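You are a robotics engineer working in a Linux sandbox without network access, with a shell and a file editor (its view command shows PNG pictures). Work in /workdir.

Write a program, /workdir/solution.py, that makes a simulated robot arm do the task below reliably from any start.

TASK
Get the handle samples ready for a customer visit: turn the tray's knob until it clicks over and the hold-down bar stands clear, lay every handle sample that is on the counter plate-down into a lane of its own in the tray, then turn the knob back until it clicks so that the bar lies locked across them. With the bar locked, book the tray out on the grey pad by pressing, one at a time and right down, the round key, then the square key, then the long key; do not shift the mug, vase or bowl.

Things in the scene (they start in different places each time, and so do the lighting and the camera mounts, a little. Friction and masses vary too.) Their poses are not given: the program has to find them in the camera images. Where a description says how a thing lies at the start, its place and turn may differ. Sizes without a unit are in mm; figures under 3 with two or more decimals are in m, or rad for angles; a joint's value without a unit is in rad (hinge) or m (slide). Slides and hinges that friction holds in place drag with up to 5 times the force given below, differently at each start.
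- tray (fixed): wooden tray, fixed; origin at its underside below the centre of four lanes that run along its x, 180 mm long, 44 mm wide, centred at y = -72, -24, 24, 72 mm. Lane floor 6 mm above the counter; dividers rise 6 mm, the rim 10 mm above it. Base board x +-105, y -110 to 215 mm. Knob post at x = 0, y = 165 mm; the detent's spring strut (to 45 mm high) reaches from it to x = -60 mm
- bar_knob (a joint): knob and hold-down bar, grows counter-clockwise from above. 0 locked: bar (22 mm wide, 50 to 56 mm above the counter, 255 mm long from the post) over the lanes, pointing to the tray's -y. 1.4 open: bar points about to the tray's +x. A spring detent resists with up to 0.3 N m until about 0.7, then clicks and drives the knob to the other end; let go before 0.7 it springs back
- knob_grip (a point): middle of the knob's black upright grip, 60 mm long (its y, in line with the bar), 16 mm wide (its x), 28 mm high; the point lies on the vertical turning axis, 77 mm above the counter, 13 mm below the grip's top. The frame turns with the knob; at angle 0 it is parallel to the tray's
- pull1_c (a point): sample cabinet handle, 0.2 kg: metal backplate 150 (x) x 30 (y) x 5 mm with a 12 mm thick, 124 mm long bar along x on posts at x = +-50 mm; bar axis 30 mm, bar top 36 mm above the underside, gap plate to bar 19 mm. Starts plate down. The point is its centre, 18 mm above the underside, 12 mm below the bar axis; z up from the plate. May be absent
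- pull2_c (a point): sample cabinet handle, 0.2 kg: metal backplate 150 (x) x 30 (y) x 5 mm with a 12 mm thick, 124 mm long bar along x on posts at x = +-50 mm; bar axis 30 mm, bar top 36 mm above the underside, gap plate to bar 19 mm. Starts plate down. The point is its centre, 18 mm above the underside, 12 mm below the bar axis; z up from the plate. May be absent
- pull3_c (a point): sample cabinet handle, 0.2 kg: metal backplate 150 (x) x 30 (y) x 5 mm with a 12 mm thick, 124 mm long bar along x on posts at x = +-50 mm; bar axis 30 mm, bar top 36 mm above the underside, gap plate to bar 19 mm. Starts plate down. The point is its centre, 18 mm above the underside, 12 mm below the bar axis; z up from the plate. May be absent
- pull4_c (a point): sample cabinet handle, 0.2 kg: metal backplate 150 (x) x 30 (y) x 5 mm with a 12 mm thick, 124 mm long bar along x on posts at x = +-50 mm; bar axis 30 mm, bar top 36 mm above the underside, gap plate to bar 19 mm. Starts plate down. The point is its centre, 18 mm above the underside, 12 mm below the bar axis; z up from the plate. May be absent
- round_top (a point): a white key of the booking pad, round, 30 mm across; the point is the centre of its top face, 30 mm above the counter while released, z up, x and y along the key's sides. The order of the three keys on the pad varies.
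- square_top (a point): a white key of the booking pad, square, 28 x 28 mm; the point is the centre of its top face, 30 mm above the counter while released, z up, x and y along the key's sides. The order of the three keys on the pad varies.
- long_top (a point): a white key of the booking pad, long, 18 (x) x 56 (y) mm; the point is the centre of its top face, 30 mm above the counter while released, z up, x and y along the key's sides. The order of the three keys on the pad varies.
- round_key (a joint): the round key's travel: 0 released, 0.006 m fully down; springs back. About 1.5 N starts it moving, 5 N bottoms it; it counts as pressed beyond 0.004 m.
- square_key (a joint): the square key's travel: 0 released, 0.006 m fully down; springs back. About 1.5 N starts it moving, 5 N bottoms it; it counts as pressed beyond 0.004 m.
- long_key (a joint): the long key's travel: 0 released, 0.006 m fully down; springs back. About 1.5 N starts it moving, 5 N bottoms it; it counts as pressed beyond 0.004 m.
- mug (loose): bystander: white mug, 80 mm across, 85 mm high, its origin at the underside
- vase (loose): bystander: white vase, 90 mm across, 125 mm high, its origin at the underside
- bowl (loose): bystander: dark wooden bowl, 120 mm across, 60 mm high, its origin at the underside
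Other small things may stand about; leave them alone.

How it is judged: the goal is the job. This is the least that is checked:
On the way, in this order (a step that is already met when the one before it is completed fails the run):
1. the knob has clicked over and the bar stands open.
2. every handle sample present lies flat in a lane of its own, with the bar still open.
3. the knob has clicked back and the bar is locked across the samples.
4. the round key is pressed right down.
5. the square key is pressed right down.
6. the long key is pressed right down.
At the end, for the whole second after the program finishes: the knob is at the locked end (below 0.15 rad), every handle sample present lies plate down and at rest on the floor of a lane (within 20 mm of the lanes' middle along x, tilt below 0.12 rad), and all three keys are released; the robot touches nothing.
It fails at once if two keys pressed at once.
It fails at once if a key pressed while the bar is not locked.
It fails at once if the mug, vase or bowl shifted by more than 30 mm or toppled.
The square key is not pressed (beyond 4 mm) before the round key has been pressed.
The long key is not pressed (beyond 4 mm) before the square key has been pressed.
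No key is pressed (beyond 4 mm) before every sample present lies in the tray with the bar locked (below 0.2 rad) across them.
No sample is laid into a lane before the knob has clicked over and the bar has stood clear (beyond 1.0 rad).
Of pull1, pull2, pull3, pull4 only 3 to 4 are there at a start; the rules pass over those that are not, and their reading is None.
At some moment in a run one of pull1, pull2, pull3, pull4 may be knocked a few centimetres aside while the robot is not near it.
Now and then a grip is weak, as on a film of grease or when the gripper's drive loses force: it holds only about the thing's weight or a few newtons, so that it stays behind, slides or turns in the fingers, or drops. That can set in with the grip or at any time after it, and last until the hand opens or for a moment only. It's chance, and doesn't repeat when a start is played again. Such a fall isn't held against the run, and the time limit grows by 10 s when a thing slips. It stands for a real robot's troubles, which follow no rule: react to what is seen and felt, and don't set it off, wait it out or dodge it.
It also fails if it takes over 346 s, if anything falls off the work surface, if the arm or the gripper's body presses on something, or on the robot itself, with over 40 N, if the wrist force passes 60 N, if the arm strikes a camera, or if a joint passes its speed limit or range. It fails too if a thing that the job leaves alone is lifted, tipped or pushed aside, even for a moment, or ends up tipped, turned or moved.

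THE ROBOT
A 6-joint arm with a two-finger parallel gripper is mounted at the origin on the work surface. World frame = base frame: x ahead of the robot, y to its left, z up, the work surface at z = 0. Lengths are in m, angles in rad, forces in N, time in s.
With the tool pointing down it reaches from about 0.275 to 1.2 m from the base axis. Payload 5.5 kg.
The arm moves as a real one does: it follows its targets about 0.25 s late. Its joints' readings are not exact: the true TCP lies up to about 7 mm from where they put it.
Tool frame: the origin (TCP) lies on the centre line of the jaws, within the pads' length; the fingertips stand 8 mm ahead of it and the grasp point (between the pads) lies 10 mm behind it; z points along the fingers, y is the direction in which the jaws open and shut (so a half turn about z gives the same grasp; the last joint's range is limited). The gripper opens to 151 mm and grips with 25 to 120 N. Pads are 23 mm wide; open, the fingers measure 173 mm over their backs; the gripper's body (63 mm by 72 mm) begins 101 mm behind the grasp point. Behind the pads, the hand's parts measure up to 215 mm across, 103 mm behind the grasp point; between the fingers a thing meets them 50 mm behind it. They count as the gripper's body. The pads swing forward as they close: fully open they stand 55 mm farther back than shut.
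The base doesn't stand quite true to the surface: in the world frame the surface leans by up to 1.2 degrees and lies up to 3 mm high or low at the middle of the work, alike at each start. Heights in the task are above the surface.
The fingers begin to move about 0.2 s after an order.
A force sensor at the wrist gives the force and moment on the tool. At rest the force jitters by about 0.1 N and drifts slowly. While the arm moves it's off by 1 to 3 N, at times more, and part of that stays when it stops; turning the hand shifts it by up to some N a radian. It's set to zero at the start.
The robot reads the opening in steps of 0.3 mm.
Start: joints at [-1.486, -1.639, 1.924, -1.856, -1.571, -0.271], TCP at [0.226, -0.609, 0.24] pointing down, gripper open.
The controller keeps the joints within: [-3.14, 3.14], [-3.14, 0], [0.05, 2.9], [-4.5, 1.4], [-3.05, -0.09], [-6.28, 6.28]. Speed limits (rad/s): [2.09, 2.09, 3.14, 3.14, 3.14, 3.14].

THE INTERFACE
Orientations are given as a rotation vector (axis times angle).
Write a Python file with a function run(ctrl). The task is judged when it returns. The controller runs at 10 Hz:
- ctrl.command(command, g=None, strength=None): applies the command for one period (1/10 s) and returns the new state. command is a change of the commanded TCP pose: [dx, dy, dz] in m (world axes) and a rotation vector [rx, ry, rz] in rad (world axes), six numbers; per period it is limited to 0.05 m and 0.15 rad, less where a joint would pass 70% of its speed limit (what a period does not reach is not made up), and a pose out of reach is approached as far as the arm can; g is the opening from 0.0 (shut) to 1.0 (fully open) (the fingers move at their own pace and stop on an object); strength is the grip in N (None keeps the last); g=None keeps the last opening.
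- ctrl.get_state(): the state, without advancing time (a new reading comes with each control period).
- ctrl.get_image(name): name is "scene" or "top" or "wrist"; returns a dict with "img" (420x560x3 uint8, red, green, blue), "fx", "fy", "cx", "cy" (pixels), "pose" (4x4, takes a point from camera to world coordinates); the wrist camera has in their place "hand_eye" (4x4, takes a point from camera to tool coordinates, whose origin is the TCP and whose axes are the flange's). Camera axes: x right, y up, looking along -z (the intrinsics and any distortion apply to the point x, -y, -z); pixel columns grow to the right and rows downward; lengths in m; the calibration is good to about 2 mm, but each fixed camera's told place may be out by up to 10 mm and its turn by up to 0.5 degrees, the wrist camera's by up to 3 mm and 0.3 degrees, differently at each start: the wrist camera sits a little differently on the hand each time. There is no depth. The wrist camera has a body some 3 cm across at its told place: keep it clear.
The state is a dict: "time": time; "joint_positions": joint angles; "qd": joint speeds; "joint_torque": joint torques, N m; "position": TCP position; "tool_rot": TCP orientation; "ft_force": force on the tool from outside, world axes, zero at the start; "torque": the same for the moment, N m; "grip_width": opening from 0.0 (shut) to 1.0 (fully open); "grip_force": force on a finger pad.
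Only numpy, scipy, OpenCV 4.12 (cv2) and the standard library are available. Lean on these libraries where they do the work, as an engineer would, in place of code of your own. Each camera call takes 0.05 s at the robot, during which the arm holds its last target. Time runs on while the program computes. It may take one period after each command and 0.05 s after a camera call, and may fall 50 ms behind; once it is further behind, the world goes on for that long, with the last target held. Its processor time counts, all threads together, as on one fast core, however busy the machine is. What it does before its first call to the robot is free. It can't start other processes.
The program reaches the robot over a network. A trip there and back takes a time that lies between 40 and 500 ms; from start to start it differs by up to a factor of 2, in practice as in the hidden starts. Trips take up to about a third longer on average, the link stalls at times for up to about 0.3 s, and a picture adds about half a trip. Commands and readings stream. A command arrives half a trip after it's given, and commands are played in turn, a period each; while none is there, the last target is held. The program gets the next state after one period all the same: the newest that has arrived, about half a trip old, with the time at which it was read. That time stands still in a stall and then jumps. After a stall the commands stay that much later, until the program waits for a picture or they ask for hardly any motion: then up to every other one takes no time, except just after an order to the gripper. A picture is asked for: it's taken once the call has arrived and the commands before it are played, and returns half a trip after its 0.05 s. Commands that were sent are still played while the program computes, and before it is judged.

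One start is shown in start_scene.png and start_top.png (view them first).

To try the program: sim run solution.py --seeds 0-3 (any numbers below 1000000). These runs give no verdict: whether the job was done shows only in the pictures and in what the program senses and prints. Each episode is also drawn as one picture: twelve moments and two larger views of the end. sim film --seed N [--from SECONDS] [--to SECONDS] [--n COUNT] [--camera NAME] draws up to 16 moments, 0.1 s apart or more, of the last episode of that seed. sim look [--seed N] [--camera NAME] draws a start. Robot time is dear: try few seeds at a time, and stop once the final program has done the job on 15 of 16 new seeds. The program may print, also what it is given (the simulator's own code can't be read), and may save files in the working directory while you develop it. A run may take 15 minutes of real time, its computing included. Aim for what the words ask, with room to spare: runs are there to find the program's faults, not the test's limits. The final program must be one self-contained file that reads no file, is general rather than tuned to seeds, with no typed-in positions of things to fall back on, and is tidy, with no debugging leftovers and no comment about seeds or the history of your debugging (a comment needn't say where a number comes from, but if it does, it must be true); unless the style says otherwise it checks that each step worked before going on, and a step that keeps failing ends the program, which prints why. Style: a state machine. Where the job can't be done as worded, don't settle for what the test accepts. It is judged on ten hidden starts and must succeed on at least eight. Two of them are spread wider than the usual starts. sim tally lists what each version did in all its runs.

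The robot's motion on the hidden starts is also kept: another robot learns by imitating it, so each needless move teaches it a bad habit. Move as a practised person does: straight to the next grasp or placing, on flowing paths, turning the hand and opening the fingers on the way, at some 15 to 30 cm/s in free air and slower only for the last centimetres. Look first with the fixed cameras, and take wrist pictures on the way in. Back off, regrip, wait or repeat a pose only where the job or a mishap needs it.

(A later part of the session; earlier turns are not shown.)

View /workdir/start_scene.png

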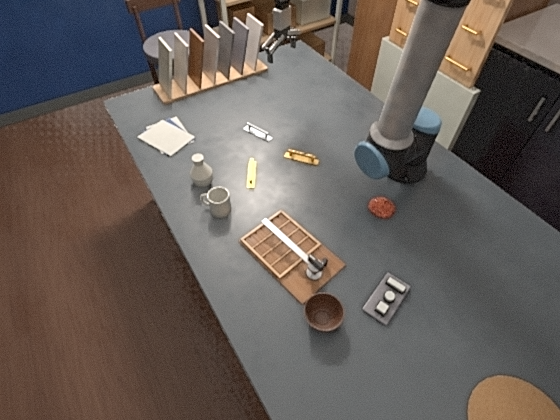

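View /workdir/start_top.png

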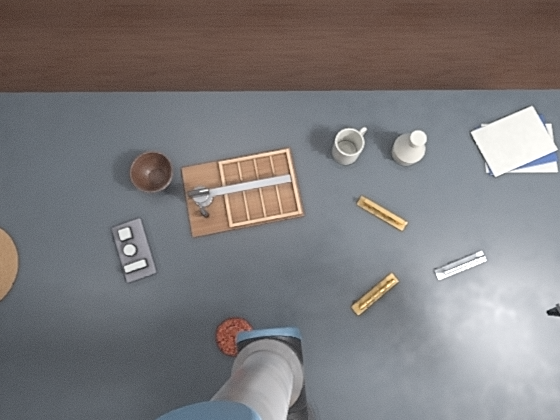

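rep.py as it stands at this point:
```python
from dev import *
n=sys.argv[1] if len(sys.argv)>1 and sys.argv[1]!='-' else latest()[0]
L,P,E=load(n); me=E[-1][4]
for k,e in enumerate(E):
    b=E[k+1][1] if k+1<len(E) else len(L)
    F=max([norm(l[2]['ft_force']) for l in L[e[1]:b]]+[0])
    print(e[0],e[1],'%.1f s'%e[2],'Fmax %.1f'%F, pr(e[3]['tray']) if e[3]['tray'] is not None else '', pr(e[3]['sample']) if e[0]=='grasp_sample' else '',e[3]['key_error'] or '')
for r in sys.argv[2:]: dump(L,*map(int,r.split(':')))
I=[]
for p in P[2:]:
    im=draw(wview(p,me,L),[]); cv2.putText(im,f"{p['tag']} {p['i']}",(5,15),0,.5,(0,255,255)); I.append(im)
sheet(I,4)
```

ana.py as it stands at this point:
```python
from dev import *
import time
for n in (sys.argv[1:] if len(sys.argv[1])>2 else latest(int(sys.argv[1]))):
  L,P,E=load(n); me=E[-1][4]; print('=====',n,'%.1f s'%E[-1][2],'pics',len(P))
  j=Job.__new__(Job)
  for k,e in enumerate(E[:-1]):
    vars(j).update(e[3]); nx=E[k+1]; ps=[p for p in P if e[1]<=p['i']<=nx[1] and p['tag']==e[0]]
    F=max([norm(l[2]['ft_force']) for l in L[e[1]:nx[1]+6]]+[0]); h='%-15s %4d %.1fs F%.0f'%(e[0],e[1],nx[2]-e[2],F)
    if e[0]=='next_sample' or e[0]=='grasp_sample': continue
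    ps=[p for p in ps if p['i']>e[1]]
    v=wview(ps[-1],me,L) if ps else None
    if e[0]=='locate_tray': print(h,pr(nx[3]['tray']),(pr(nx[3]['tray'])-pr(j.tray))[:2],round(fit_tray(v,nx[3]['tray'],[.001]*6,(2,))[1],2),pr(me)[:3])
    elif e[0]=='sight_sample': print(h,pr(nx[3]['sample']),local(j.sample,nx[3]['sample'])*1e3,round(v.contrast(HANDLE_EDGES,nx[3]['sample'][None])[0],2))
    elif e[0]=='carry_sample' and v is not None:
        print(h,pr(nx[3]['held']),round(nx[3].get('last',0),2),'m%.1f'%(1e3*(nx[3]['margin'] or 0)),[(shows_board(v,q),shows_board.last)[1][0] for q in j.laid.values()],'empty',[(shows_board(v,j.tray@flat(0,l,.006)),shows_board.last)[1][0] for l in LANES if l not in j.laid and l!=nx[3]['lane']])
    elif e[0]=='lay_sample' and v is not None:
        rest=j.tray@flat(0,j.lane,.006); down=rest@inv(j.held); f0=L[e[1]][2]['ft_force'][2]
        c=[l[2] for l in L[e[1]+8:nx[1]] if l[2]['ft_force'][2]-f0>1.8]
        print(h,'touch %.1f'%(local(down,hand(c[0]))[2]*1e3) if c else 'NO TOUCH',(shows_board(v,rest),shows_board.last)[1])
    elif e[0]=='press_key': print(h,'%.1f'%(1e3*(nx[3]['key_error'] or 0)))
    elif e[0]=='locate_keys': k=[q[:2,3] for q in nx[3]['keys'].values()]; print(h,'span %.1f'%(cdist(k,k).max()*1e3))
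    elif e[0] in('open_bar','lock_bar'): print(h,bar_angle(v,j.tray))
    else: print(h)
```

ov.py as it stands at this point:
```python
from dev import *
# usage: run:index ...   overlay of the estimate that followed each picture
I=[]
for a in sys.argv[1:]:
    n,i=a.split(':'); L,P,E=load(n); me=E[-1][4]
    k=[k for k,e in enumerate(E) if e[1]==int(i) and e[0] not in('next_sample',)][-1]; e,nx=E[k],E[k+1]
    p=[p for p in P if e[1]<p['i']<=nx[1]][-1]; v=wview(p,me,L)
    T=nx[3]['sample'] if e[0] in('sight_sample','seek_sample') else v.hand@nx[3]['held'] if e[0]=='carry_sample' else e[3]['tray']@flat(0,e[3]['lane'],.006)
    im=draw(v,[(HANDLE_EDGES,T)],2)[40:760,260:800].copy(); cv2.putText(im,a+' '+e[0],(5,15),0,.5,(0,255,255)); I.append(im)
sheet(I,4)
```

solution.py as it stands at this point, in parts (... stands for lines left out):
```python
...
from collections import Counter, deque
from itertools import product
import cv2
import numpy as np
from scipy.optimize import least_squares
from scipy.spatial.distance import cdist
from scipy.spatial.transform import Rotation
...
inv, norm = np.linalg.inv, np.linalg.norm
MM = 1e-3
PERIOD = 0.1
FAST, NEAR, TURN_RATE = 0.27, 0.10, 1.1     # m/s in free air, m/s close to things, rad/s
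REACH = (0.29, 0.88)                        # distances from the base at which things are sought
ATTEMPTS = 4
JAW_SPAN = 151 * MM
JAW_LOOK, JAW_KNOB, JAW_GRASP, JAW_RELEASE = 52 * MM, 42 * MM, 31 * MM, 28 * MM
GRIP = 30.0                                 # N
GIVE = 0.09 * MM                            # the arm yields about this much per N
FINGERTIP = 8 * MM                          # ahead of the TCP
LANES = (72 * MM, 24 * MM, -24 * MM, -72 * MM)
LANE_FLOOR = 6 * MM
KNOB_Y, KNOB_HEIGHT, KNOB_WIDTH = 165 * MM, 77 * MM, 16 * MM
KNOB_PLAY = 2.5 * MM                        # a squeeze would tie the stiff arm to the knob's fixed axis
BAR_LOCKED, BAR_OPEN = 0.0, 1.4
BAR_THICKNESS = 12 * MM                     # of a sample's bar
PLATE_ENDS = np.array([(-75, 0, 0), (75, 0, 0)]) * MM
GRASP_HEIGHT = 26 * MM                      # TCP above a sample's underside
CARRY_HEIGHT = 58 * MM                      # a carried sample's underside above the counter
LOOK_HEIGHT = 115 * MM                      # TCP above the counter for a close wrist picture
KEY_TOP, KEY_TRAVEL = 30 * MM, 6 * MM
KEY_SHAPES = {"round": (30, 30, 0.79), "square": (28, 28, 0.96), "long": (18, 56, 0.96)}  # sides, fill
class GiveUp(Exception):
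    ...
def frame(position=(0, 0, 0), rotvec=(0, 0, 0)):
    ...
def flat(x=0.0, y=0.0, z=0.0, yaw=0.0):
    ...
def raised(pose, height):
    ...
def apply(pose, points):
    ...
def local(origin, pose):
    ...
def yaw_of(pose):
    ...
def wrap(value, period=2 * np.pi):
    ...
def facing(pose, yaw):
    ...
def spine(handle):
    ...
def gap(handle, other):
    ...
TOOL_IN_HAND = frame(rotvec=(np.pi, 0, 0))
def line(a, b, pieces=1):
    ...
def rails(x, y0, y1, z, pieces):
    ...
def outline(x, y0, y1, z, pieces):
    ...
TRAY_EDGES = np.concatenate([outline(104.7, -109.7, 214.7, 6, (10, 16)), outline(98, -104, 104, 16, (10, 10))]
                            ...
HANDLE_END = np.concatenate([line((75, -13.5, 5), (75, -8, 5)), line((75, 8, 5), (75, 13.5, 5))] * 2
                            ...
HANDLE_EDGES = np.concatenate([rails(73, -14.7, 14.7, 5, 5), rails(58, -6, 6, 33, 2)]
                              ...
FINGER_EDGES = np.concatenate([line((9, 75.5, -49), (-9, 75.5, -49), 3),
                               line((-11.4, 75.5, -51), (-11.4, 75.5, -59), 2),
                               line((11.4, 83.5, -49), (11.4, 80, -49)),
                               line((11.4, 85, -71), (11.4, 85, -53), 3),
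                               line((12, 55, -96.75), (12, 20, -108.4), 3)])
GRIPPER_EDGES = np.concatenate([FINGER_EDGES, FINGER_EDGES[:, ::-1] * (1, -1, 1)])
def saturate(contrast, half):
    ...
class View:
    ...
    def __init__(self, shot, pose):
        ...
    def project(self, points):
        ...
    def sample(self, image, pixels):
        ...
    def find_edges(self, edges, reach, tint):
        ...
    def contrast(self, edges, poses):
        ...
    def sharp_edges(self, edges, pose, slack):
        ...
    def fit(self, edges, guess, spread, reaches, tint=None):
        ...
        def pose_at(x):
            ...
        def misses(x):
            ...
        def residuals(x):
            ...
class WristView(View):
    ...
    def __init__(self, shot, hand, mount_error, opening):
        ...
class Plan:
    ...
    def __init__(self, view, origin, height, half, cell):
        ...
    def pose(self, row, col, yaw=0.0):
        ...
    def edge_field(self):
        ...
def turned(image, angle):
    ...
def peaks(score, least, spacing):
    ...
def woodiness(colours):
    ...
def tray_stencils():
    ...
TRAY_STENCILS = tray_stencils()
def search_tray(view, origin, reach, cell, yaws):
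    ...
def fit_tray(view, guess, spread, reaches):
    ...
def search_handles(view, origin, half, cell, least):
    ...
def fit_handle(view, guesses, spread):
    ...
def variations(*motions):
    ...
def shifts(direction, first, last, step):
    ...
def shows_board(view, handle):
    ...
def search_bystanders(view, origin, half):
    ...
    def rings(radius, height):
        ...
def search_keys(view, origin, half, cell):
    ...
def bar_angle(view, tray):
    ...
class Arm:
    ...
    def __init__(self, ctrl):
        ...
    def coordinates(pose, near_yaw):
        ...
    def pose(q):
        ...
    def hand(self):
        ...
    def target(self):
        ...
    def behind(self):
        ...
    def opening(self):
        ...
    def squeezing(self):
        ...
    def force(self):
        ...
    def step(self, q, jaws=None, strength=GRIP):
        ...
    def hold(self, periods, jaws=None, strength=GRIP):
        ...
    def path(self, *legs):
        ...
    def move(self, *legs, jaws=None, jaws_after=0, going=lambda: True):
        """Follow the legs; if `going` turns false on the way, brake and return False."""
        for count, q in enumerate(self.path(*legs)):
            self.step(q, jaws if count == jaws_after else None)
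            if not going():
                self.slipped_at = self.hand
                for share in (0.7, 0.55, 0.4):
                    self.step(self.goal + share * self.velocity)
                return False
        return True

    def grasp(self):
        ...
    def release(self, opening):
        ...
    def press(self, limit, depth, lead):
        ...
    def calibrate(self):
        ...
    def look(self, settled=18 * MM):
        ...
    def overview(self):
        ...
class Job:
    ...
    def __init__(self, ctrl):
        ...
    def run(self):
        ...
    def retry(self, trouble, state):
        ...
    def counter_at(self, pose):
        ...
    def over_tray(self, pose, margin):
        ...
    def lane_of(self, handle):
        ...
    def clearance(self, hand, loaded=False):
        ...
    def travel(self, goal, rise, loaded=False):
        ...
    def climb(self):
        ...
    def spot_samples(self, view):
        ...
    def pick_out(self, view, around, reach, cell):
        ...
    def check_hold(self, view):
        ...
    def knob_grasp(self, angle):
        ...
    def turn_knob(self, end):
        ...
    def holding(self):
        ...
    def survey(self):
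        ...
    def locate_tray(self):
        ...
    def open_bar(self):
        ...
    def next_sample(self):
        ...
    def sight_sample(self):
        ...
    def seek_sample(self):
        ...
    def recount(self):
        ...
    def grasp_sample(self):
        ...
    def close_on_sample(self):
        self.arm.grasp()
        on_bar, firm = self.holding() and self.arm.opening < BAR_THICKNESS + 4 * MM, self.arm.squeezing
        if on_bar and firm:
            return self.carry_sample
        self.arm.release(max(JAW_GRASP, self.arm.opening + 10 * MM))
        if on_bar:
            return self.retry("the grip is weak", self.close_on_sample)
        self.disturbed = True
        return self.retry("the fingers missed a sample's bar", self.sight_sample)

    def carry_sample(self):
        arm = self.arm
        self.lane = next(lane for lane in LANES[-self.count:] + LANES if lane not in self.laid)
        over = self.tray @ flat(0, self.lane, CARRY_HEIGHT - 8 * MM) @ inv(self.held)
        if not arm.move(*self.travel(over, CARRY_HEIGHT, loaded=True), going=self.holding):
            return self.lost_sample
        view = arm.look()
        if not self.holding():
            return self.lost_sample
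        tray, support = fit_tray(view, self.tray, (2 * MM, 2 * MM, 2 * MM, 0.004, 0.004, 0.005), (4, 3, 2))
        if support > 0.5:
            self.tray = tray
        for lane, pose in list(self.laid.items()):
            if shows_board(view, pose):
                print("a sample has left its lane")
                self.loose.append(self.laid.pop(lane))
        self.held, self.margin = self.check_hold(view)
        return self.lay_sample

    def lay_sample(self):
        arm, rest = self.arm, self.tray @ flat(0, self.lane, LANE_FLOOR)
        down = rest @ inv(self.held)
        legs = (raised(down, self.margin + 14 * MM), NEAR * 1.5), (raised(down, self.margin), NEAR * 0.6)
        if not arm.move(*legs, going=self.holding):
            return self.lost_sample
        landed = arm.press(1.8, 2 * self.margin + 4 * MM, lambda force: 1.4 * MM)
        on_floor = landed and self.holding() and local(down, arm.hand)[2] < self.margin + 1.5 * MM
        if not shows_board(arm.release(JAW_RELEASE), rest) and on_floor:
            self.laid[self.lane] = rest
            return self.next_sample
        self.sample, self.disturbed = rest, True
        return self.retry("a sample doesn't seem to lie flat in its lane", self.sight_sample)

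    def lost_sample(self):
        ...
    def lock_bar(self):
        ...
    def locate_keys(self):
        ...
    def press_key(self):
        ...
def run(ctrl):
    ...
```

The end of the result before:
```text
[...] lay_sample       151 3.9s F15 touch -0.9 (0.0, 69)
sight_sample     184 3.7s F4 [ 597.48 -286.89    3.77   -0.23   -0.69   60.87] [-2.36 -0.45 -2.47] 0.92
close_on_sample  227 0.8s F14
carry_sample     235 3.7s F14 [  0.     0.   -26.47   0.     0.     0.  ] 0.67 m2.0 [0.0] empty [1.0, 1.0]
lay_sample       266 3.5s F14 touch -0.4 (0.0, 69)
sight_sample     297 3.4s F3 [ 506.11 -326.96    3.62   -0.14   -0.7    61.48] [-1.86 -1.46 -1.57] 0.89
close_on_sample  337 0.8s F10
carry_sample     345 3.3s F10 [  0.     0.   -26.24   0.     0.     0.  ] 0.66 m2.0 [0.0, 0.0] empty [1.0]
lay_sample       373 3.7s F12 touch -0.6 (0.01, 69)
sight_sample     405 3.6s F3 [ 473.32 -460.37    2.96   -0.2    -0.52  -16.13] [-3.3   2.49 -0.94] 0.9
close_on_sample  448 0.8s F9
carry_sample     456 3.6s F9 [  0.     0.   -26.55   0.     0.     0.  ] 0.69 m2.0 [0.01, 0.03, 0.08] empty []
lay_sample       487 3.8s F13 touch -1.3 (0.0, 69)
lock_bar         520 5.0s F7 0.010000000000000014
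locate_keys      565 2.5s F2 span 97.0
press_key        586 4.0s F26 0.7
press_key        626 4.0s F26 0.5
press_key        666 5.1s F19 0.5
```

```bash
cd /workdir; python3 rep.py 6fcf4785 144:166 625:668 | tail -62; python3 ov.py 6fcf4785:125 6fcf4785:151 6fcf4785:165; ls -t pics | head -4
```

View /workdir/data/m.png

```text
145 17.32 [625.79 207.11  85.93] 0.2 [-10.35 -95.67   0.51] [ 0.1 -0.6 -4.7] tz 0.02 w 10.1 f 30.6 
146 17.43 [626.67 214.34  85.88] 0.18 [ -8.07 -76.64   0.45] [-0.8  0.  -3.8] tz 0.01 w 10.1 f 30.6 
147 17.52 [626.87 216.    85.87] 0.18 [ -5.66 -55.75   0.32] [ 1.3  2.  -2.8] tz -0.00 w 10.1 f 30.6 
148 17.63 [626.87 216.    85.87] 0.18 [ -3.09 -31.85   0.18] [-0.5  1.3 -2.6] tz 0.00 w 10.1 f 30.6 
149 17.73 [626.87 216.    85.87] 0.18 [ -1.72 -17.57   0.  ] [ 1.   3.1 -2.3] tz 0.01 w 10.1 f 30.6 
150 17.82 [626.87 216.    85.87] 0.18 [-1.04 -9.45 -0.13] [ 0.6  2.  -2.4] tz 0.00 w 10.1 f 30.6 
151 18.22 [626.83 215.95  84.62] 0.18 [-0.24 -0.47  1.01] [ 0.4  0.3 -2. ] tz -0.00 w 10.1 f 30.6 
152 18.32 [626.68 215.75  79.73] 0.18 [-0.08  0.02  5.9 ] [ 0.3  0.3 -2.4] tz 0.01 w 10.1 f 30.6 
153 18.41 [626.42 215.41  70.78] 0.18 [ 0.24  0.45 14.76] [ 0.4  0.  -2.1] tz 0.00 w 10.1 f 30.6 
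154 18.51 [626.16 215.08  60.42] 0.18 [ 0.54  0.81 24.27] [-0.1  0.3 -1.2] tz 0.00 w 10.1 f 29.7 
155 18.62 [626.02 214.9   52.12] 0.18 [ 0.67  0.88 29.38] [ 0.4  0.8 -1.7] tz 0.01 w 9.2 f 33.8 
156 18.72 [625.98 214.85  47.16] 0.18 [ 0.61  0.74 28.63] [ 0.3 -0.4 -1.8] tz 0.01 w 9.2 f 33.8 
157 18.82 [625.98 214.85  44.75] 0.18 [ 0.37  0.53 23.37] [ 0.1  0.1 -2.2] tz 0.01 w 9.2 f 33.8 
158 18.90 [625.98 214.85  43.94] 0.18 [ 0.12  0.31 17.58] [ 0.2 -0.1 -1.8] tz 0.01 w 9.2 f 33.8 
159 19.00 [625.98 214.85  43.84] 0.18 [-0.09  0.17 10.92] [-0.   0.7 -3.1] tz 0.01 w 9.2 f 33.8 
160 19.12 [625.98 214.85  43.84] 0.18 [-0.25  0.06  5.42] [-0.   0.1 -3.2] tz 0.01 w 9.2 f 33.8 
161 19.23 [625.98 214.85  43.84] 0.18 [-0.11  0.04  2.65] [-0.8  0.2  3.4] tz 0.01 w 9.2 f 34.6 
162 19.28 [625.98 214.85  43.84] 0.18 [0.58 0.06 2.43] [-3.1  0.1 17.4] tz 0.02 w 9.2 f 36.5 0.18543046357615894
163 19.39 [625.98 214.85  43.84] 0.18 [1.39 0.13 2.34] [-5.5 -0.5 26.7] tz 0.03 w 9.2 f 37.7 
164 19.51 [625.98 214.85  43.84] 0.18 [1.77 0.13 2.28] [-6.6 -0.5 30.6] tz 0.03 w 9.2 f 38.3 
165 19.88 [625.98 214.84  45.42] 0.18 [ 0.01  0.02 -1.55] [ 0.1  0.5 -0. ] tz 0.01 w 27.9 f 0.0 
625 70.08 [534.46 465.37  42.98] -1.52 [-0.25  0.07  1.03] [-3.8 -0.5  4.9] tz 0.03 w 0.0 f 2.3 
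626 70.19 [534.46 465.37  42.7 ] -1.52 [-0.23  0.12  1.03] [-6.  -1.7  9.9] tz 0.03 w 0.0 f 4.8 
627 70.28 [534.46 465.37  43.54] -1.52 [-0.17  0.12  0.11] [-7.6 -2.7 13.2] tz 0.04 w 0.0 f 6.5 
628 70.38 [534.46 465.37  46.87] -1.52 [-0.13  0.14 -3.27] [-9.1 -3.5 16.2] tz 0.04 w 0.0 f 8.0 
629 70.47 [533.38 465.47  52.88] -1.52 [ 0.96  0.05 -9.29] [-9.6 -3.9 17.4] tz 0.05 w 0.0 f 8.6 
630 70.58 [528.81 465.89  59.25] -1.52 [  5.41  -0.43 -15.44] [-4.7 -1.2  6.1] tz 0.04 w 0.0 f 3.1 
631 70.65 [519.13 466.77  63.34] -1.52 [ 15.01  -1.34 -18.67] [-3.  -0.3  4. ] tz 0.02 w 0.0 f 2.1 
632 70.78 [506.32 467.95  64.35] -1.52 [ 27.3   -2.46 -15.2 ] [2.3 0.4 1.8] tz -0.01 w 0.0 f 0.8 
633 70.88 [495.32 468.96  62.8 ] -1.52 [35.51 -3.2  -9.05] [ 0.8  0.3 -0.8] tz 0.00 w 0.0 f 0.0 
634 70.98 [489.25 469.51  59.11] -1.52 [35.76 -3.18 -0.96] [ 0.5 -0.1  0.6] tz 0.00 w -0.0 f 0.0 
635 71.09 [487.39 469.68  54.07] -1.52 [28.12 -2.4   7.14] [-0.  -1.4  0.2] tz 0.00 w -0.0 f 0.0 
636 71.17 [487.22 469.7   49.39] -1.52 [21.06 -1.7  12.49] [-0.3 -1.9  0.5] tz 0.01 w 0.0 f 0.0 
637 71.28 [487.22 469.7   46.4 ] -1.52 [12.02 -0.89 14.31] [-1.1 -0.3  0.3] tz -0.01 w 0.0 f 0.0 
638 71.38 [487.22 469.7   45.16] -1.52 [ 6.06 -0.41 12.36] [-0.4 -0.3  0.4] tz 0.01 w 0.0 f 0.0 
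639 71.48 [487.22 469.7   44.91] -1.52 [ 2.98 -0.2   8.85] [0.1 0.8 0.3] tz -0.00 w -0.0 f 0.0 
640 71.58 [487.22 469.7   44.91] -1.52 [ 1.39 -0.1   5.43] [ 0.7  0.2 -0.1] tz 0.01 w -0.0 f 0.0 
641 71.67 [487.22 469.7   44.91] -1.52 [ 0.95 -0.03  3.32] [ 2.9 -0.6  2.7] tz -0.01 w -0.0 f 1.1 
642 71.77 [487.22 469.7   44.57] -1.52 [0.81 0.04 2.37] [ 3.  -1.1  3.6] tz -0.01 w 0.0 f 1.5 
643 71.88 [487.22 469.7   44.06] -1.52 [0.76 0.07 2.02] [ 3.3 -1.   4. ] tz -0.02 w 0.0 f 1.7 
644 71.99 [487.22 469.7   43.76] -1.52 [0.77 0.08 1.94] [ 3.4 -1.3  3.9] tz -0.02 w 0.0 f 1.8 
645 72.07 [487.22 469.7   43.3 ] -1.52 [0.75 0.11 2.17] [ 3.4 -1.4  4.2] tz -0.01 w 0.0 f 1.9 
646 72.16 [487.22 469.7   43.3 ] -1.52 [0.75 0.09 1.83] [ 3.3 -1.5  4.4] tz -0.02 w 0.0 f 2.0 
647 72.29 [487.22 469.7   43.3 ] -1.52 [0.74 0.11 1.35] [ 3.1 -1.4  4.6] tz -0.02 w 0.0 f 2.1 
648 72.39 [487.22 469.7   43.07] -1.52 [0.75 0.09 1.23] [ 2.9 -1.6  4.9] tz -0.02 w 0.0 f 2.2 
649 72.49 [487.22 469.7   42.85] -1.52 [0.8  0.12 1.26] [ 2.8 -1.4  5.3] tz -0.01 w 0.0 f 2.3 
650 72.57 [487.22 469.7   42.61] -1.52 [0.77 0.1  1.37] [ 2.9 -1.5  5.4] tz -0.02 w 0.0 f 2.3 
651 72.67 [487.22 469.7   42.48] -1.52 [0.75 0.11 1.34] [ 3.  -1.6  5.2] tz -0.02 w 0.0 f 2.4 
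652 72.78 [487.22 469.7   42.33] -1.52 [0.8  0.16 1.37] [ 1.9 -2.3  8.3] tz -0.00 w 0.0 f 3.8 
653 72.89 [487.22 469.7   42.06] -1.52 [0.85 0.15 1.56] [ 0.3 -3.5 12.1] tz 0.01 w 0.0 f 5.6 
654 72.98 [487.22 469.7   43.18] -1.52 [0.89 0.16 0.37] [-0.8 -4.3 14.7] tz 0.00 w 0.0 f 7.0 
655 73.08 [487.22 469.7   47.68] -1.52 [ 0.9   0.17 -4.2 ] [-2.1 -5.3 17.7] tz 0.01 w 0.0 f 8.5 
656 73.18 [487.22 469.7   56.68] -1.52 [  0.92   0.19 -13.2 ] [-2.2 -5.1 17.6] tz 0.01 w 0.0 f 8.5 
657 73.29 [487.22 469.7   69.06] -1.52 [  0.72   0.11 -25.09] [ 3.4 -1.7  4.6] tz -0.01 w 0.0 f 2.3 
658 73.38 [487.22 469.7   81.93] -1.52 [  0.67   0.07 -35.98] [ 3.8 -1.3  3.3] tz -0.02 w 0.0 f 1.7 
659 73.47 [487.22 469.7   92.43] -1.52 [  0.3    0.04 -41.5 ] [ 0.2 -0.2 -0.2] tz -0.00 w 0.0 f 0.0 
660 73.58 [487.22 469.7   98.93] -1.52 [ -0.03  -0.03 -39.22] [-0.7  0.8  0.2] tz -0.00 w 0.0 f 0.0 
661 73.68 [487.22 469.7  101.56] -1.52 [  0.11   0.08 -31.41] [ 0.3 -0.2 -0.8] tz 0.01 w -0.0 f 0.0 
662 73.69 [487.22 469.7  102.06] -1.52 [  0.13   0.08 -31.01] [ 0.5 -0.3 -0.5] tz 0.02 w -0.0 f 0.0 
663 73.86 [487.22 469.7  102.06] -1.52 [  0.28   0.17 -14.79] [0.2 0.6 0.3] tz 0.00 w -0.0 f 0.0 
664 73.97 [487.22 469.7  102.06] -1.52 [ 0.25  0.15 -7.32] [0.1 0.7 0.7] tz -0.00 w 0.0 f 0.0 
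665 74.08 [487.22 469.7  102.06] -1.52 [ 0.18  0.11 -3.48] [-0.2  0.2  0.1] tz 0.00 w -0.0 f 0.0 
film_37_3.png
film_37_2.png
film_37_1.png
film_37_0.png
```

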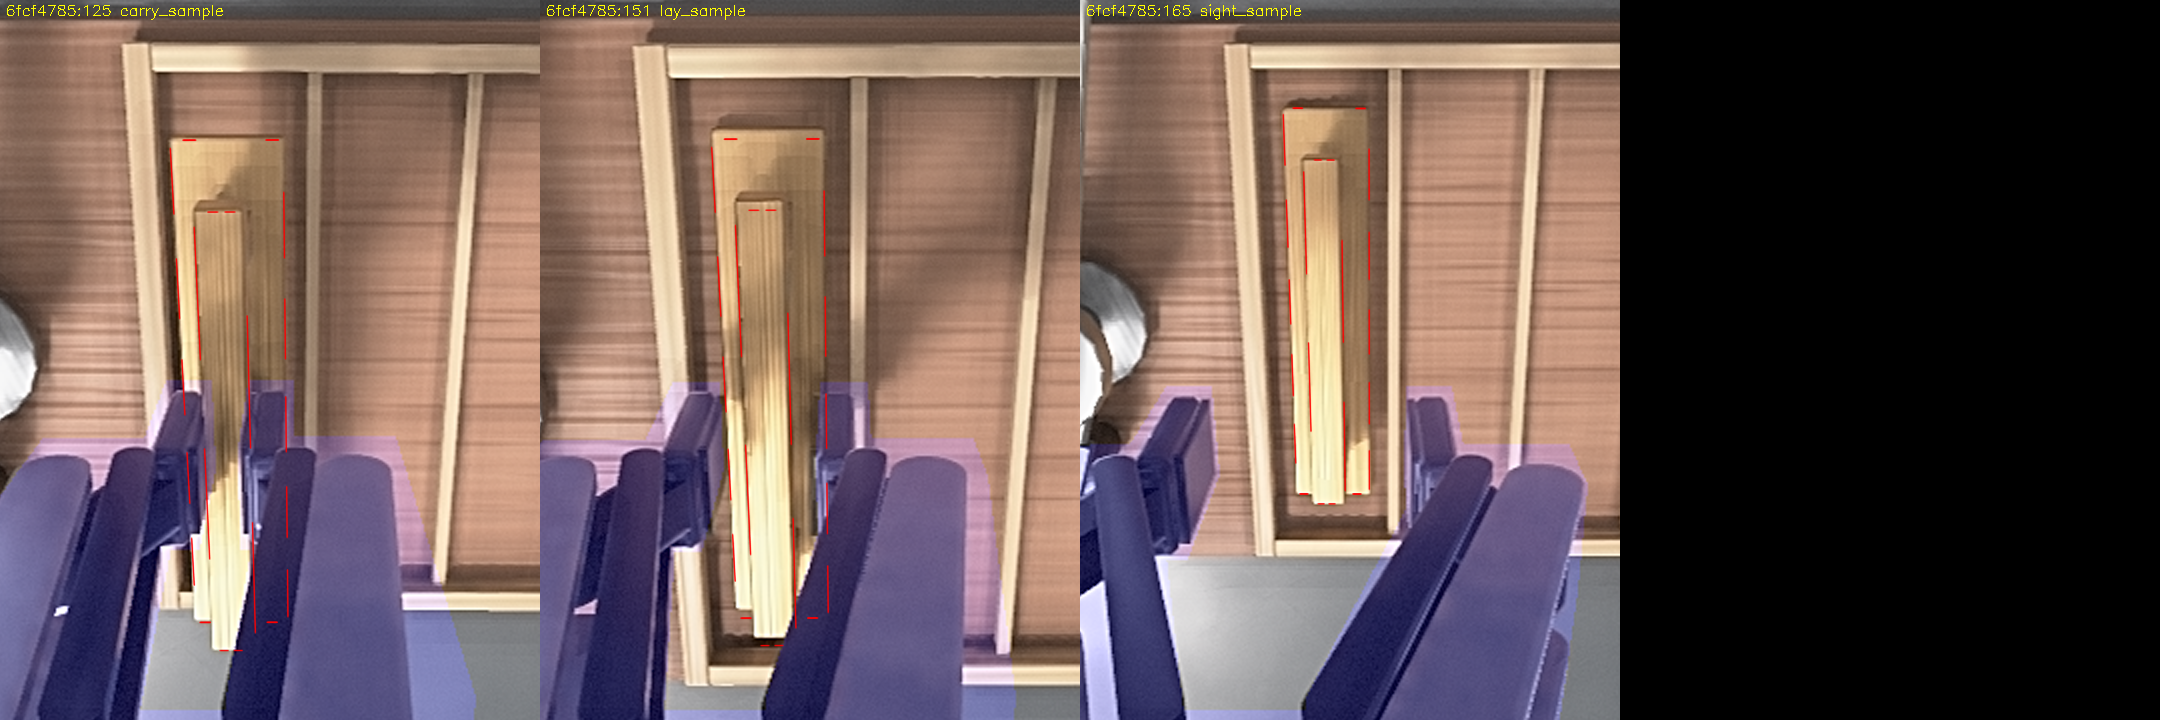

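```bash
cd /workdir; python3 - <<'E'
s=open('solution.py').read()
def rep(a,b,n=1):
    global s
    assert s.count(a)>=1,a
    s=s.replace(a,b)
rep("""                for share in (0.7, 0.55, 0.4):
                    self.step(self.goal + share * self.velocity)
""","""                self.velocity[2] = max(self.velocity[2], 0)
                for share in (0.7, 0.55, 0.4):
                    self.step(self.goal + share * self.velocity)
""")
rep("""            return self.lost_sample
        view = arm.look()
        if not self.holding():""","""            return self.lost_sample
        return self.aim_sample

    def aim_sample(self):
        view = self.arm.look()
        if not self.holding():
            self.arm.slipped_at = self.arm.hand""")
rep("""        if not arm.move(*legs, going=self.holding):
            return self.lost_sample
""","""        legs = [leg for leg in legs if leg[0][2, 3] < arm.goal[2]]
        width = arm.opening     # the jaws close a little when the bar slides towards their tips
        if not arm.move(*legs, going=lambda: abs(arm.opening - width) < 0.5 * MM):
            return self.retry("a sample moved in the fingers", self.aim_sample)
""")
open('solution.py','w').write(s)
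s=open('ana.py').read().replace("e[0]=='carry_sample' and v","e[0]=='aim_sample' and v").replace("if e[1]<=p['i']<=nx[1] and","if e[1]<=p['i']<=nx[1] and").replace("    ps=[p for p in ps if p['i']>e[1]]\n","    ps=[p for p in ps if p['i']>e[1] or e[0]=='aim_sample']\n"); open('ana.py','w').write(s)
for f in('replay.py','ov.py'):
    s=open(f).read().replace("carry_sample","aim_sample").replace("e[1]<p['i']<=nx[1]","e[1]<p['i']+(e[0]=='aim_sample')*.5<=nx[1]+.5"); open(f,'w').write(s)
E
cat > hook_drop.py <<'E'

import random as _r
_S=dict(n=0,k=0,last='',drops=0,at=None)
def _HOOK(s,c,g,f):
    # test only: let go once of each of the first three samples, somewhere along the carry
    S=_S
    if s.tag=='carry_sample' and S['last']!='carry_sample':
        S['k']=0; S['at']=_r.Random(_t.time()).randint(1,22) if S['drops']==len(s.job.laid) and S['drops']<3 else None
    S['last']=s.tag; S['k']+=1
    if S['at'] is not None and s.tag in('carry_sample','aim_sample'):
        if S['k']==S['at']: g=.11; S['drops']+=1; print('forced drop at',S['k'],'step',len(s.log))
        if S['k']==S['at']+2: g=0.; S['at']=None
    return c,g,f
E
cat solution.py harness.py hook_drop.py > trial.py; sim run trial.py --seeds 4-7 | grep -v drawn; python3 ana.py 4 | grep -v -e key -e _bar -e close_on -e survey
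```

```text
seed 4: ran (89.17 s, 1.63 s of it while the program computed)
  peaks (forces smoothed over 0.04 s; joint_speed as a share of its limit): {'wrist_N': 24.6, 'joint_speed': 0.52}
  printed:
    log 709b8719
    forced drop at 13 step 129
    16.6 s: a sample slipped out of the fingers
    18.5 s: a sample has moved and is partly behind the fingers
    forced drop at 5 step 277
    33.0 s: a sample slipped out of the fingers
    forced drop at 3 step 412
    48.7 s: a sample slipped out of the fingers
    The samples are locked in the tray and it is booked out.
seed 5: ran (92.48 s, 1.73 s of it while the program computed)
  peaks (forces smoothed over 0.04 s; joint_speed as a share of its limit): {'wrist_N': 32.31, 'joint_speed': 0.47}
  printed:
    log 709b8b04
    forced drop at 13 step 128
    16.9 s: a sample slipped out of the fingers
    forced drop at 11 step 268
    33.0 s: a sample slipped out of the fingers
    34.7 s: a sample has moved and is partly behind the fingers
    forced drop at 3 step 415
    49.9 s: a sample slipped out of the fingers
    The samples are locked in the tray and it is booked out.
seed 6: ran (95.09 s, 2.02 s of it while the program computed)
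  peaks (forces smoothed over 0.04 s; joint_speed as a share of its limit): {'wrist_N': 25.72, 'joint_speed': 0.35}
  printed:
    log 709b8fdf
    forced drop at 1 step 128
    forced drop at 6 step 255
    30.5 s: a sample slipped out of the fingers
    32.5 s: a sample has moved and is partly behind the fingers
    45.2 s: a sample has moved and is partly behind the fingers
    forced drop at 20 step 440
    51.3 s: a sample slipped out of the fingers
    53.2 s: a sample has moved and is partly behind the fingers
    The samples are locked in the tray and it is booked out.
seed 7: stopped at 41.83 s: the force at the wrist passed 60 N (41.83 s, 1.63 s of it while the program computed)
  peaks (forces smoothed over 0.04 s; joint_speed as a share of its limit): {'wrist_N': 73.05, 'joint_speed': 0.35}
  printed:
    log 709b8ca0
    15.6 s: a sample slipped out of the fingers
    forced drop at 12 step 171
    21.4 s: a sample slipped out of the fingers
    23.1 s: a sample has moved and is partly behind the fingers
    forced drop at 17 step 329
    39.3 s: a sample slipped out of the fingers
4 run
===== 709b8ca0 40.7 s pics 13
locate_tray        0 4.2s F3 [526.     0.76   7.39  -0.03  -0.54  -6.49] [4.15 2.01] 0.68 [ 0.44 -0.62 -0.55]
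sight_sample      74 2.9s F4 [ 610.2  -182.99    5.01   -0.03   -0.55   25.03] [-2.32 -1.66 -0.7 ] 0.88
carry_sample     117 1.1s F9
lost_sample      128 0.1s F2
sight_sample     129 1.7s F2 [ 609.83 -181.74    5.2     0.08   -0.68   24.93] [ -0.06   0.8  -21.74] 0.89
carry_sample     160 2.2s F10
lost_sample      182 0.1s F1
sight_sample     183 1.7s F1 [567.68 -35.51  20.79  -2.16   0.04   5.23] [ 18.58 -60.25 -37.82] 0.73
sight_sample     196 1.4s F2 [567.65 -36.62  19.19  -1.8   -0.28   5.39] [-0.19 -1.09 -1.6 ] 0.81
carry_sample     223 1.3s F8
aim_sample       236 0.7s F3 [  0.     0.   -26.22   0.     0.     0.  ] 0.68 m2.0 [] empty [1.0, 1.0, 1.0]
lay_sample       239 3.7s F12 touch -1.7 (0.0, 68)
sight_sample     272 2.7s F3 [ 446.08 -258.87    3.44    0.01   -0.54  -54.02] [-2.93  5.92 -1.48] 0.89
carry_sample     313 2.0s F12
aim_sample       333 0.7s F2 [ -0.   0. -26.   0.   0.   0.] 0.89 m2.0 [0.0] empty [1.0, 1.0]
lost_sample      336 0.1s F1
sight_sample     337 1.4s F2 [557.22  34.08  -4.72   0.11   0.61  -6.43] [ 28.57  14.49 -62.24] 0.64
===== 709b8fdf 93.6 s pics 24
locate_tray        0 4.6s F3 [639.07  88.7    8.5   -0.09  -0.49  -3.09] [5.25 1.92] 0.72 [ 0.72  0.6  -1.98]
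sight_sample      79 3.4s F3 [ 594.38 -250.02    3.87   -0.09   -0.45  -32.78] [ 1.79  3.43 -1.67] 0.94
carry_sample     128 2.8s F9
aim_sample       156 0.8s F3 [ -0.16   0.49 -37.34   2.68  -0.25  -0.27] 0.69 m7.0 [] empty [1.0, 1.0, 1.0]
lay_sample       160 4.9s F3 touch -0.4 (0.0, 70)
sight_sample     205 3.2s F2 [ 385.51 -211.42    4.54   -0.15   -0.55    2.18] [-4.77 -0.55 -0.99] 0.87
carry_sample     250 1.5s F12
lost_sample      265 0.1s F2
sight_sample     266 2.0s F3 [ 393.78 -213.05   -1.96   -1.28   -0.14    3.7 ] [-19.58 -33.85 -59.55] 0.81
sight_sample     282 1.2s F1 [ 394.35 -212.82    4.09   -0.37   -1.06    3.57] [0.72 0.2  6.04] 0.84
carry_sample     308 2.4s F11
aim_sample       332 0.8s F3 [  0.     0.   -25.93   0.     0.     0.  ] 0.56 m2.0 [0.0] empty [1.0, 1.0]
lay_sample       336 3.0s F11 touch -0.1 (0.0, 69)
sight_sample     363 3.5s F3 [ 566.17 -348.61    1.14    0.05   -0.63   43.51] [46.24 34.34 -3.51] 0.86
sight_sample     394 1.3s F1 [ 566.52 -347.89    2.33    0.01   -0.63   43.57] [0.75 0.29 1.18] 0.87
carry_sample     421 2.9s F10
lost_sample      450 0.1s F2
sight_sample     451 1.9s F2 [612.91 -64.72   6.07  -0.78  -0.83  12.2 ] [-13.94 -32.2  -96.18] 0.73
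sight_sample     466 1.4s F2 [612.33 -64.59   2.72   1.76  -0.62  12.41] [-0.6   0.21 -3.34] 0.85
carry_sample     491 1.4s F10
aim_sample       505 0.7s F3 [  0.84  -0.35 -23.39  -2.42   0.59  -0.22] 0.56 m7.0 [0.04, 0.0] empty [1.0]
lay_sample       507 4.9s F15 touch -0.8 (0.0, 69)
sight_sample     553 3.4s F3 [ 408.45 -410.01    3.26   -0.09   -0.46   22.88] [-6.98  1.04 -0.61] 0.88
carry_sample     601 3.1s F11
aim_sample       632 0.6s F3 [  0.     0.   -26.35   0.     0.     0.  ] 0.63 m2.0 [0.0, 0.24, 0.0] empty []
lay_sample       635 3.2s F14 touch -0.8 (0.0, 69)
===== 709b8719 87.6 s pics 23
locate_tray        0 4.2s F3 [506.34  -4.17   7.53  -0.08  -0.38  -9.8 ] [ 9.98 -0.67] 0.7 [ 0.85 -0.2   2.65]
sight_sample      74 2.9s F3 [ 442.27 -248.17    6.84   -0.04   -0.36   69.77] [-7.03 -2.49  1.02] 0.88
carry_sample     117 2.2s F12
lost_sample      139 0.1s F2
sight_sample     140 1.9s F3 [481.14 -82.46  13.58  -0.2    0.62  28.36] [-24.48 -35.19 -46.5 ] 0.74
sight_sample     155 1.2s F2 [481.55 -82.5   18.64   2.15   3.66  28.35] [ 0.34 -0.29  5.06] 0.84
carry_sample     181 1.5s F10
aim_sample       196 0.5s F4 [  0.     0.   -26.53   0.     0.     0.  ] 0.57 m2.0 [] empty [1.0, 0.92, 1.0]
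lay_sample       198 3.5s F10 touch -2.1 (0.04, 68)
sight_sample     230 2.9s F3 [ 575.47 -319.87    3.28   -0.05   -0.58   31.21] [-2.9  -6.03 -2.27] 0.87
carry_sample     273 1.1s F9
lost_sample      284 0.1s F1
sight_sample     285 1.8s F3 [ 575.38 -319.17    3.72   -1.13    0.28   31.  ] [ -0.1   -0.06 -23.14] 0.88
carry_sample     316 2.2s F9
aim_sample       338 0.6s F3 [  0.     0.   -25.89   0.     0.     0.  ] 0.71 m2.0 [0.02] empty [1.0, 0.94]
lay_sample       341 2.8s F5 touch 0.8 (0.0, 69)
sight_sample     365 3.4s F3 [ 515.61 -456.97    2.56   -0.01   -0.43   -5.03] [-3.78  5.93 -1.99] 0.9
carry_sample     410 1.3s F5
lost_sample      423 0.1s F2
sight_sample     424 2.0s F2 [ 515.55 -457.34    2.68    0.56    1.04   -4.99] [  1.   -10.76 -43.05] 0.92
carry_sample     457 2.5s F9
aim_sample       482 0.6s F3 [  0.     0.   -26.34   0.     0.     0.  ] 0.65 m2.0 [0.06, 0.0] empty [1.0]
lay_sample       484 3.1s F12 touch -0.4 (0.0, 68)
sight_sample     512 3.1s F3 [ 381.15 -442.01    1.65   -0.07   -0.38  -77.56] [-3.47  2.1  -2.81] 0.94
carry_sample     556 2.3s F12
aim_sample       579 0.7s F3 [  0.   0. -26.   0.   0.   0.] 0.64 m2.0 [0.04, 0.24, 0.0] empty []
lay_sample       582 3.6s F17 touch -1.9 (0.0, 68)
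===== 709b8b04 90.9 s pics 22
locate_tray        0 4.4s F4 [633.66 -27.03   7.49   0.12  -0.43  -5.09] [5.14 0.46] 0.68 [2.52 0.66 1.91]
sight_sample      76 2.6s F3 [433.42 -76.88   5.49   0.11  -0.41 -90.86] [-4.75 -1.02 -2.05] 0.88
carry_sample     116 2.3s F13
lost_sample      139 0.1s F2
sight_sample     140 2.2s F2 [523.37  -9.89  28.09  -0.98  -1.07 -46.6 ] [-23.79 -26.52 -32.71] 0.57
carry_sample     175 1.5s F16
aim_sample       190 0.9s F4 [  3.05   0.19 -28.74  -8.82  -1.8    0.38] 0.59 m7.0 [] empty [1.0, 1.0, 1.0]
lay_sample       193 2.8s F11 touch 5.8 (0.0, 71)
sight_sample     217 2.8s F3 [ 517.18 -230.78    3.6    -0.18   -0.57   51.21] [-3.18 -1.97 -2.6 ] 0.86
carry_sample     258 2.1s F12
lost_sample      279 0.1s F1
sight_sample     280 1.8s F2 [ 573.21 -125.37   16.28   -1.43   -0.79   23.34] [-37.52 -43.61 -41.88] 0.67
sight_sample     294 1.4s F2 [ 573.8  -125.1    20.9    -1.26    0.44   23.32] [0.79 0.03 4.59] 0.84
carry_sample     321 1.4s F11
aim_sample       335 0.8s F3 [  0.     0.   -25.74   0.     0.     0.  ] 0.72 m2.0 [0.0] empty [1.0, 1.0]
lay_sample       339 3.0s F5 touch 0.4 (0.0, 69)
sight_sample     365 3.3s F4 [ 524.38 -474.77    2.45   -0.16   -0.51  -68.27] [-7.82  1.15 -1.89] 0.85
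carry_sample     413 1.3s F4
lost_sample      426 0.1s F2
sight_sample     427 2.1s F3 [ 524.3  -475.18    1.88   -0.51   -0.96  -68.39] [  3.33  -2.71 -35.42] 0.86
carry_sample     461 2.5s F10
aim_sample       486 0.9s F3 [  0.     0.   -26.66   0.     0.     0.  ] 0.66 m2.0 [0.06, 0.24] empty [1.0]
lay_sample       491 3.7s F13 touch -1.4 (0.01, 69)
sight_sample     524 3.3s F2 [ 373.02 -432.67    2.98   -0.23   -0.46    7.38] [-3.36 -7.67 -2.  ] 0.93
carry_sample     570 2.4s F11
aim_sample       594 0.8s F3 [  0.     0.   -26.61   0.     0.     0.  ] 0.68 m2.0 [0.24, 0.04, 0.0] empty []
lay_sample       597 3.4s F10 touch -0.8 (0.0, 69)
```

```bash
cd /workdir; python3 ov.py 709b8ca0:183 709b8ca0:333 709b8ca0:337 709b8b04:140 709b8b04:190 709b8b04:294 709b8fdf:156 709b8fdf:363 709b8fdf:466 709b8fdf:505 709b8719:155 709b8fdf:266
```

View /workdir/data/m.png

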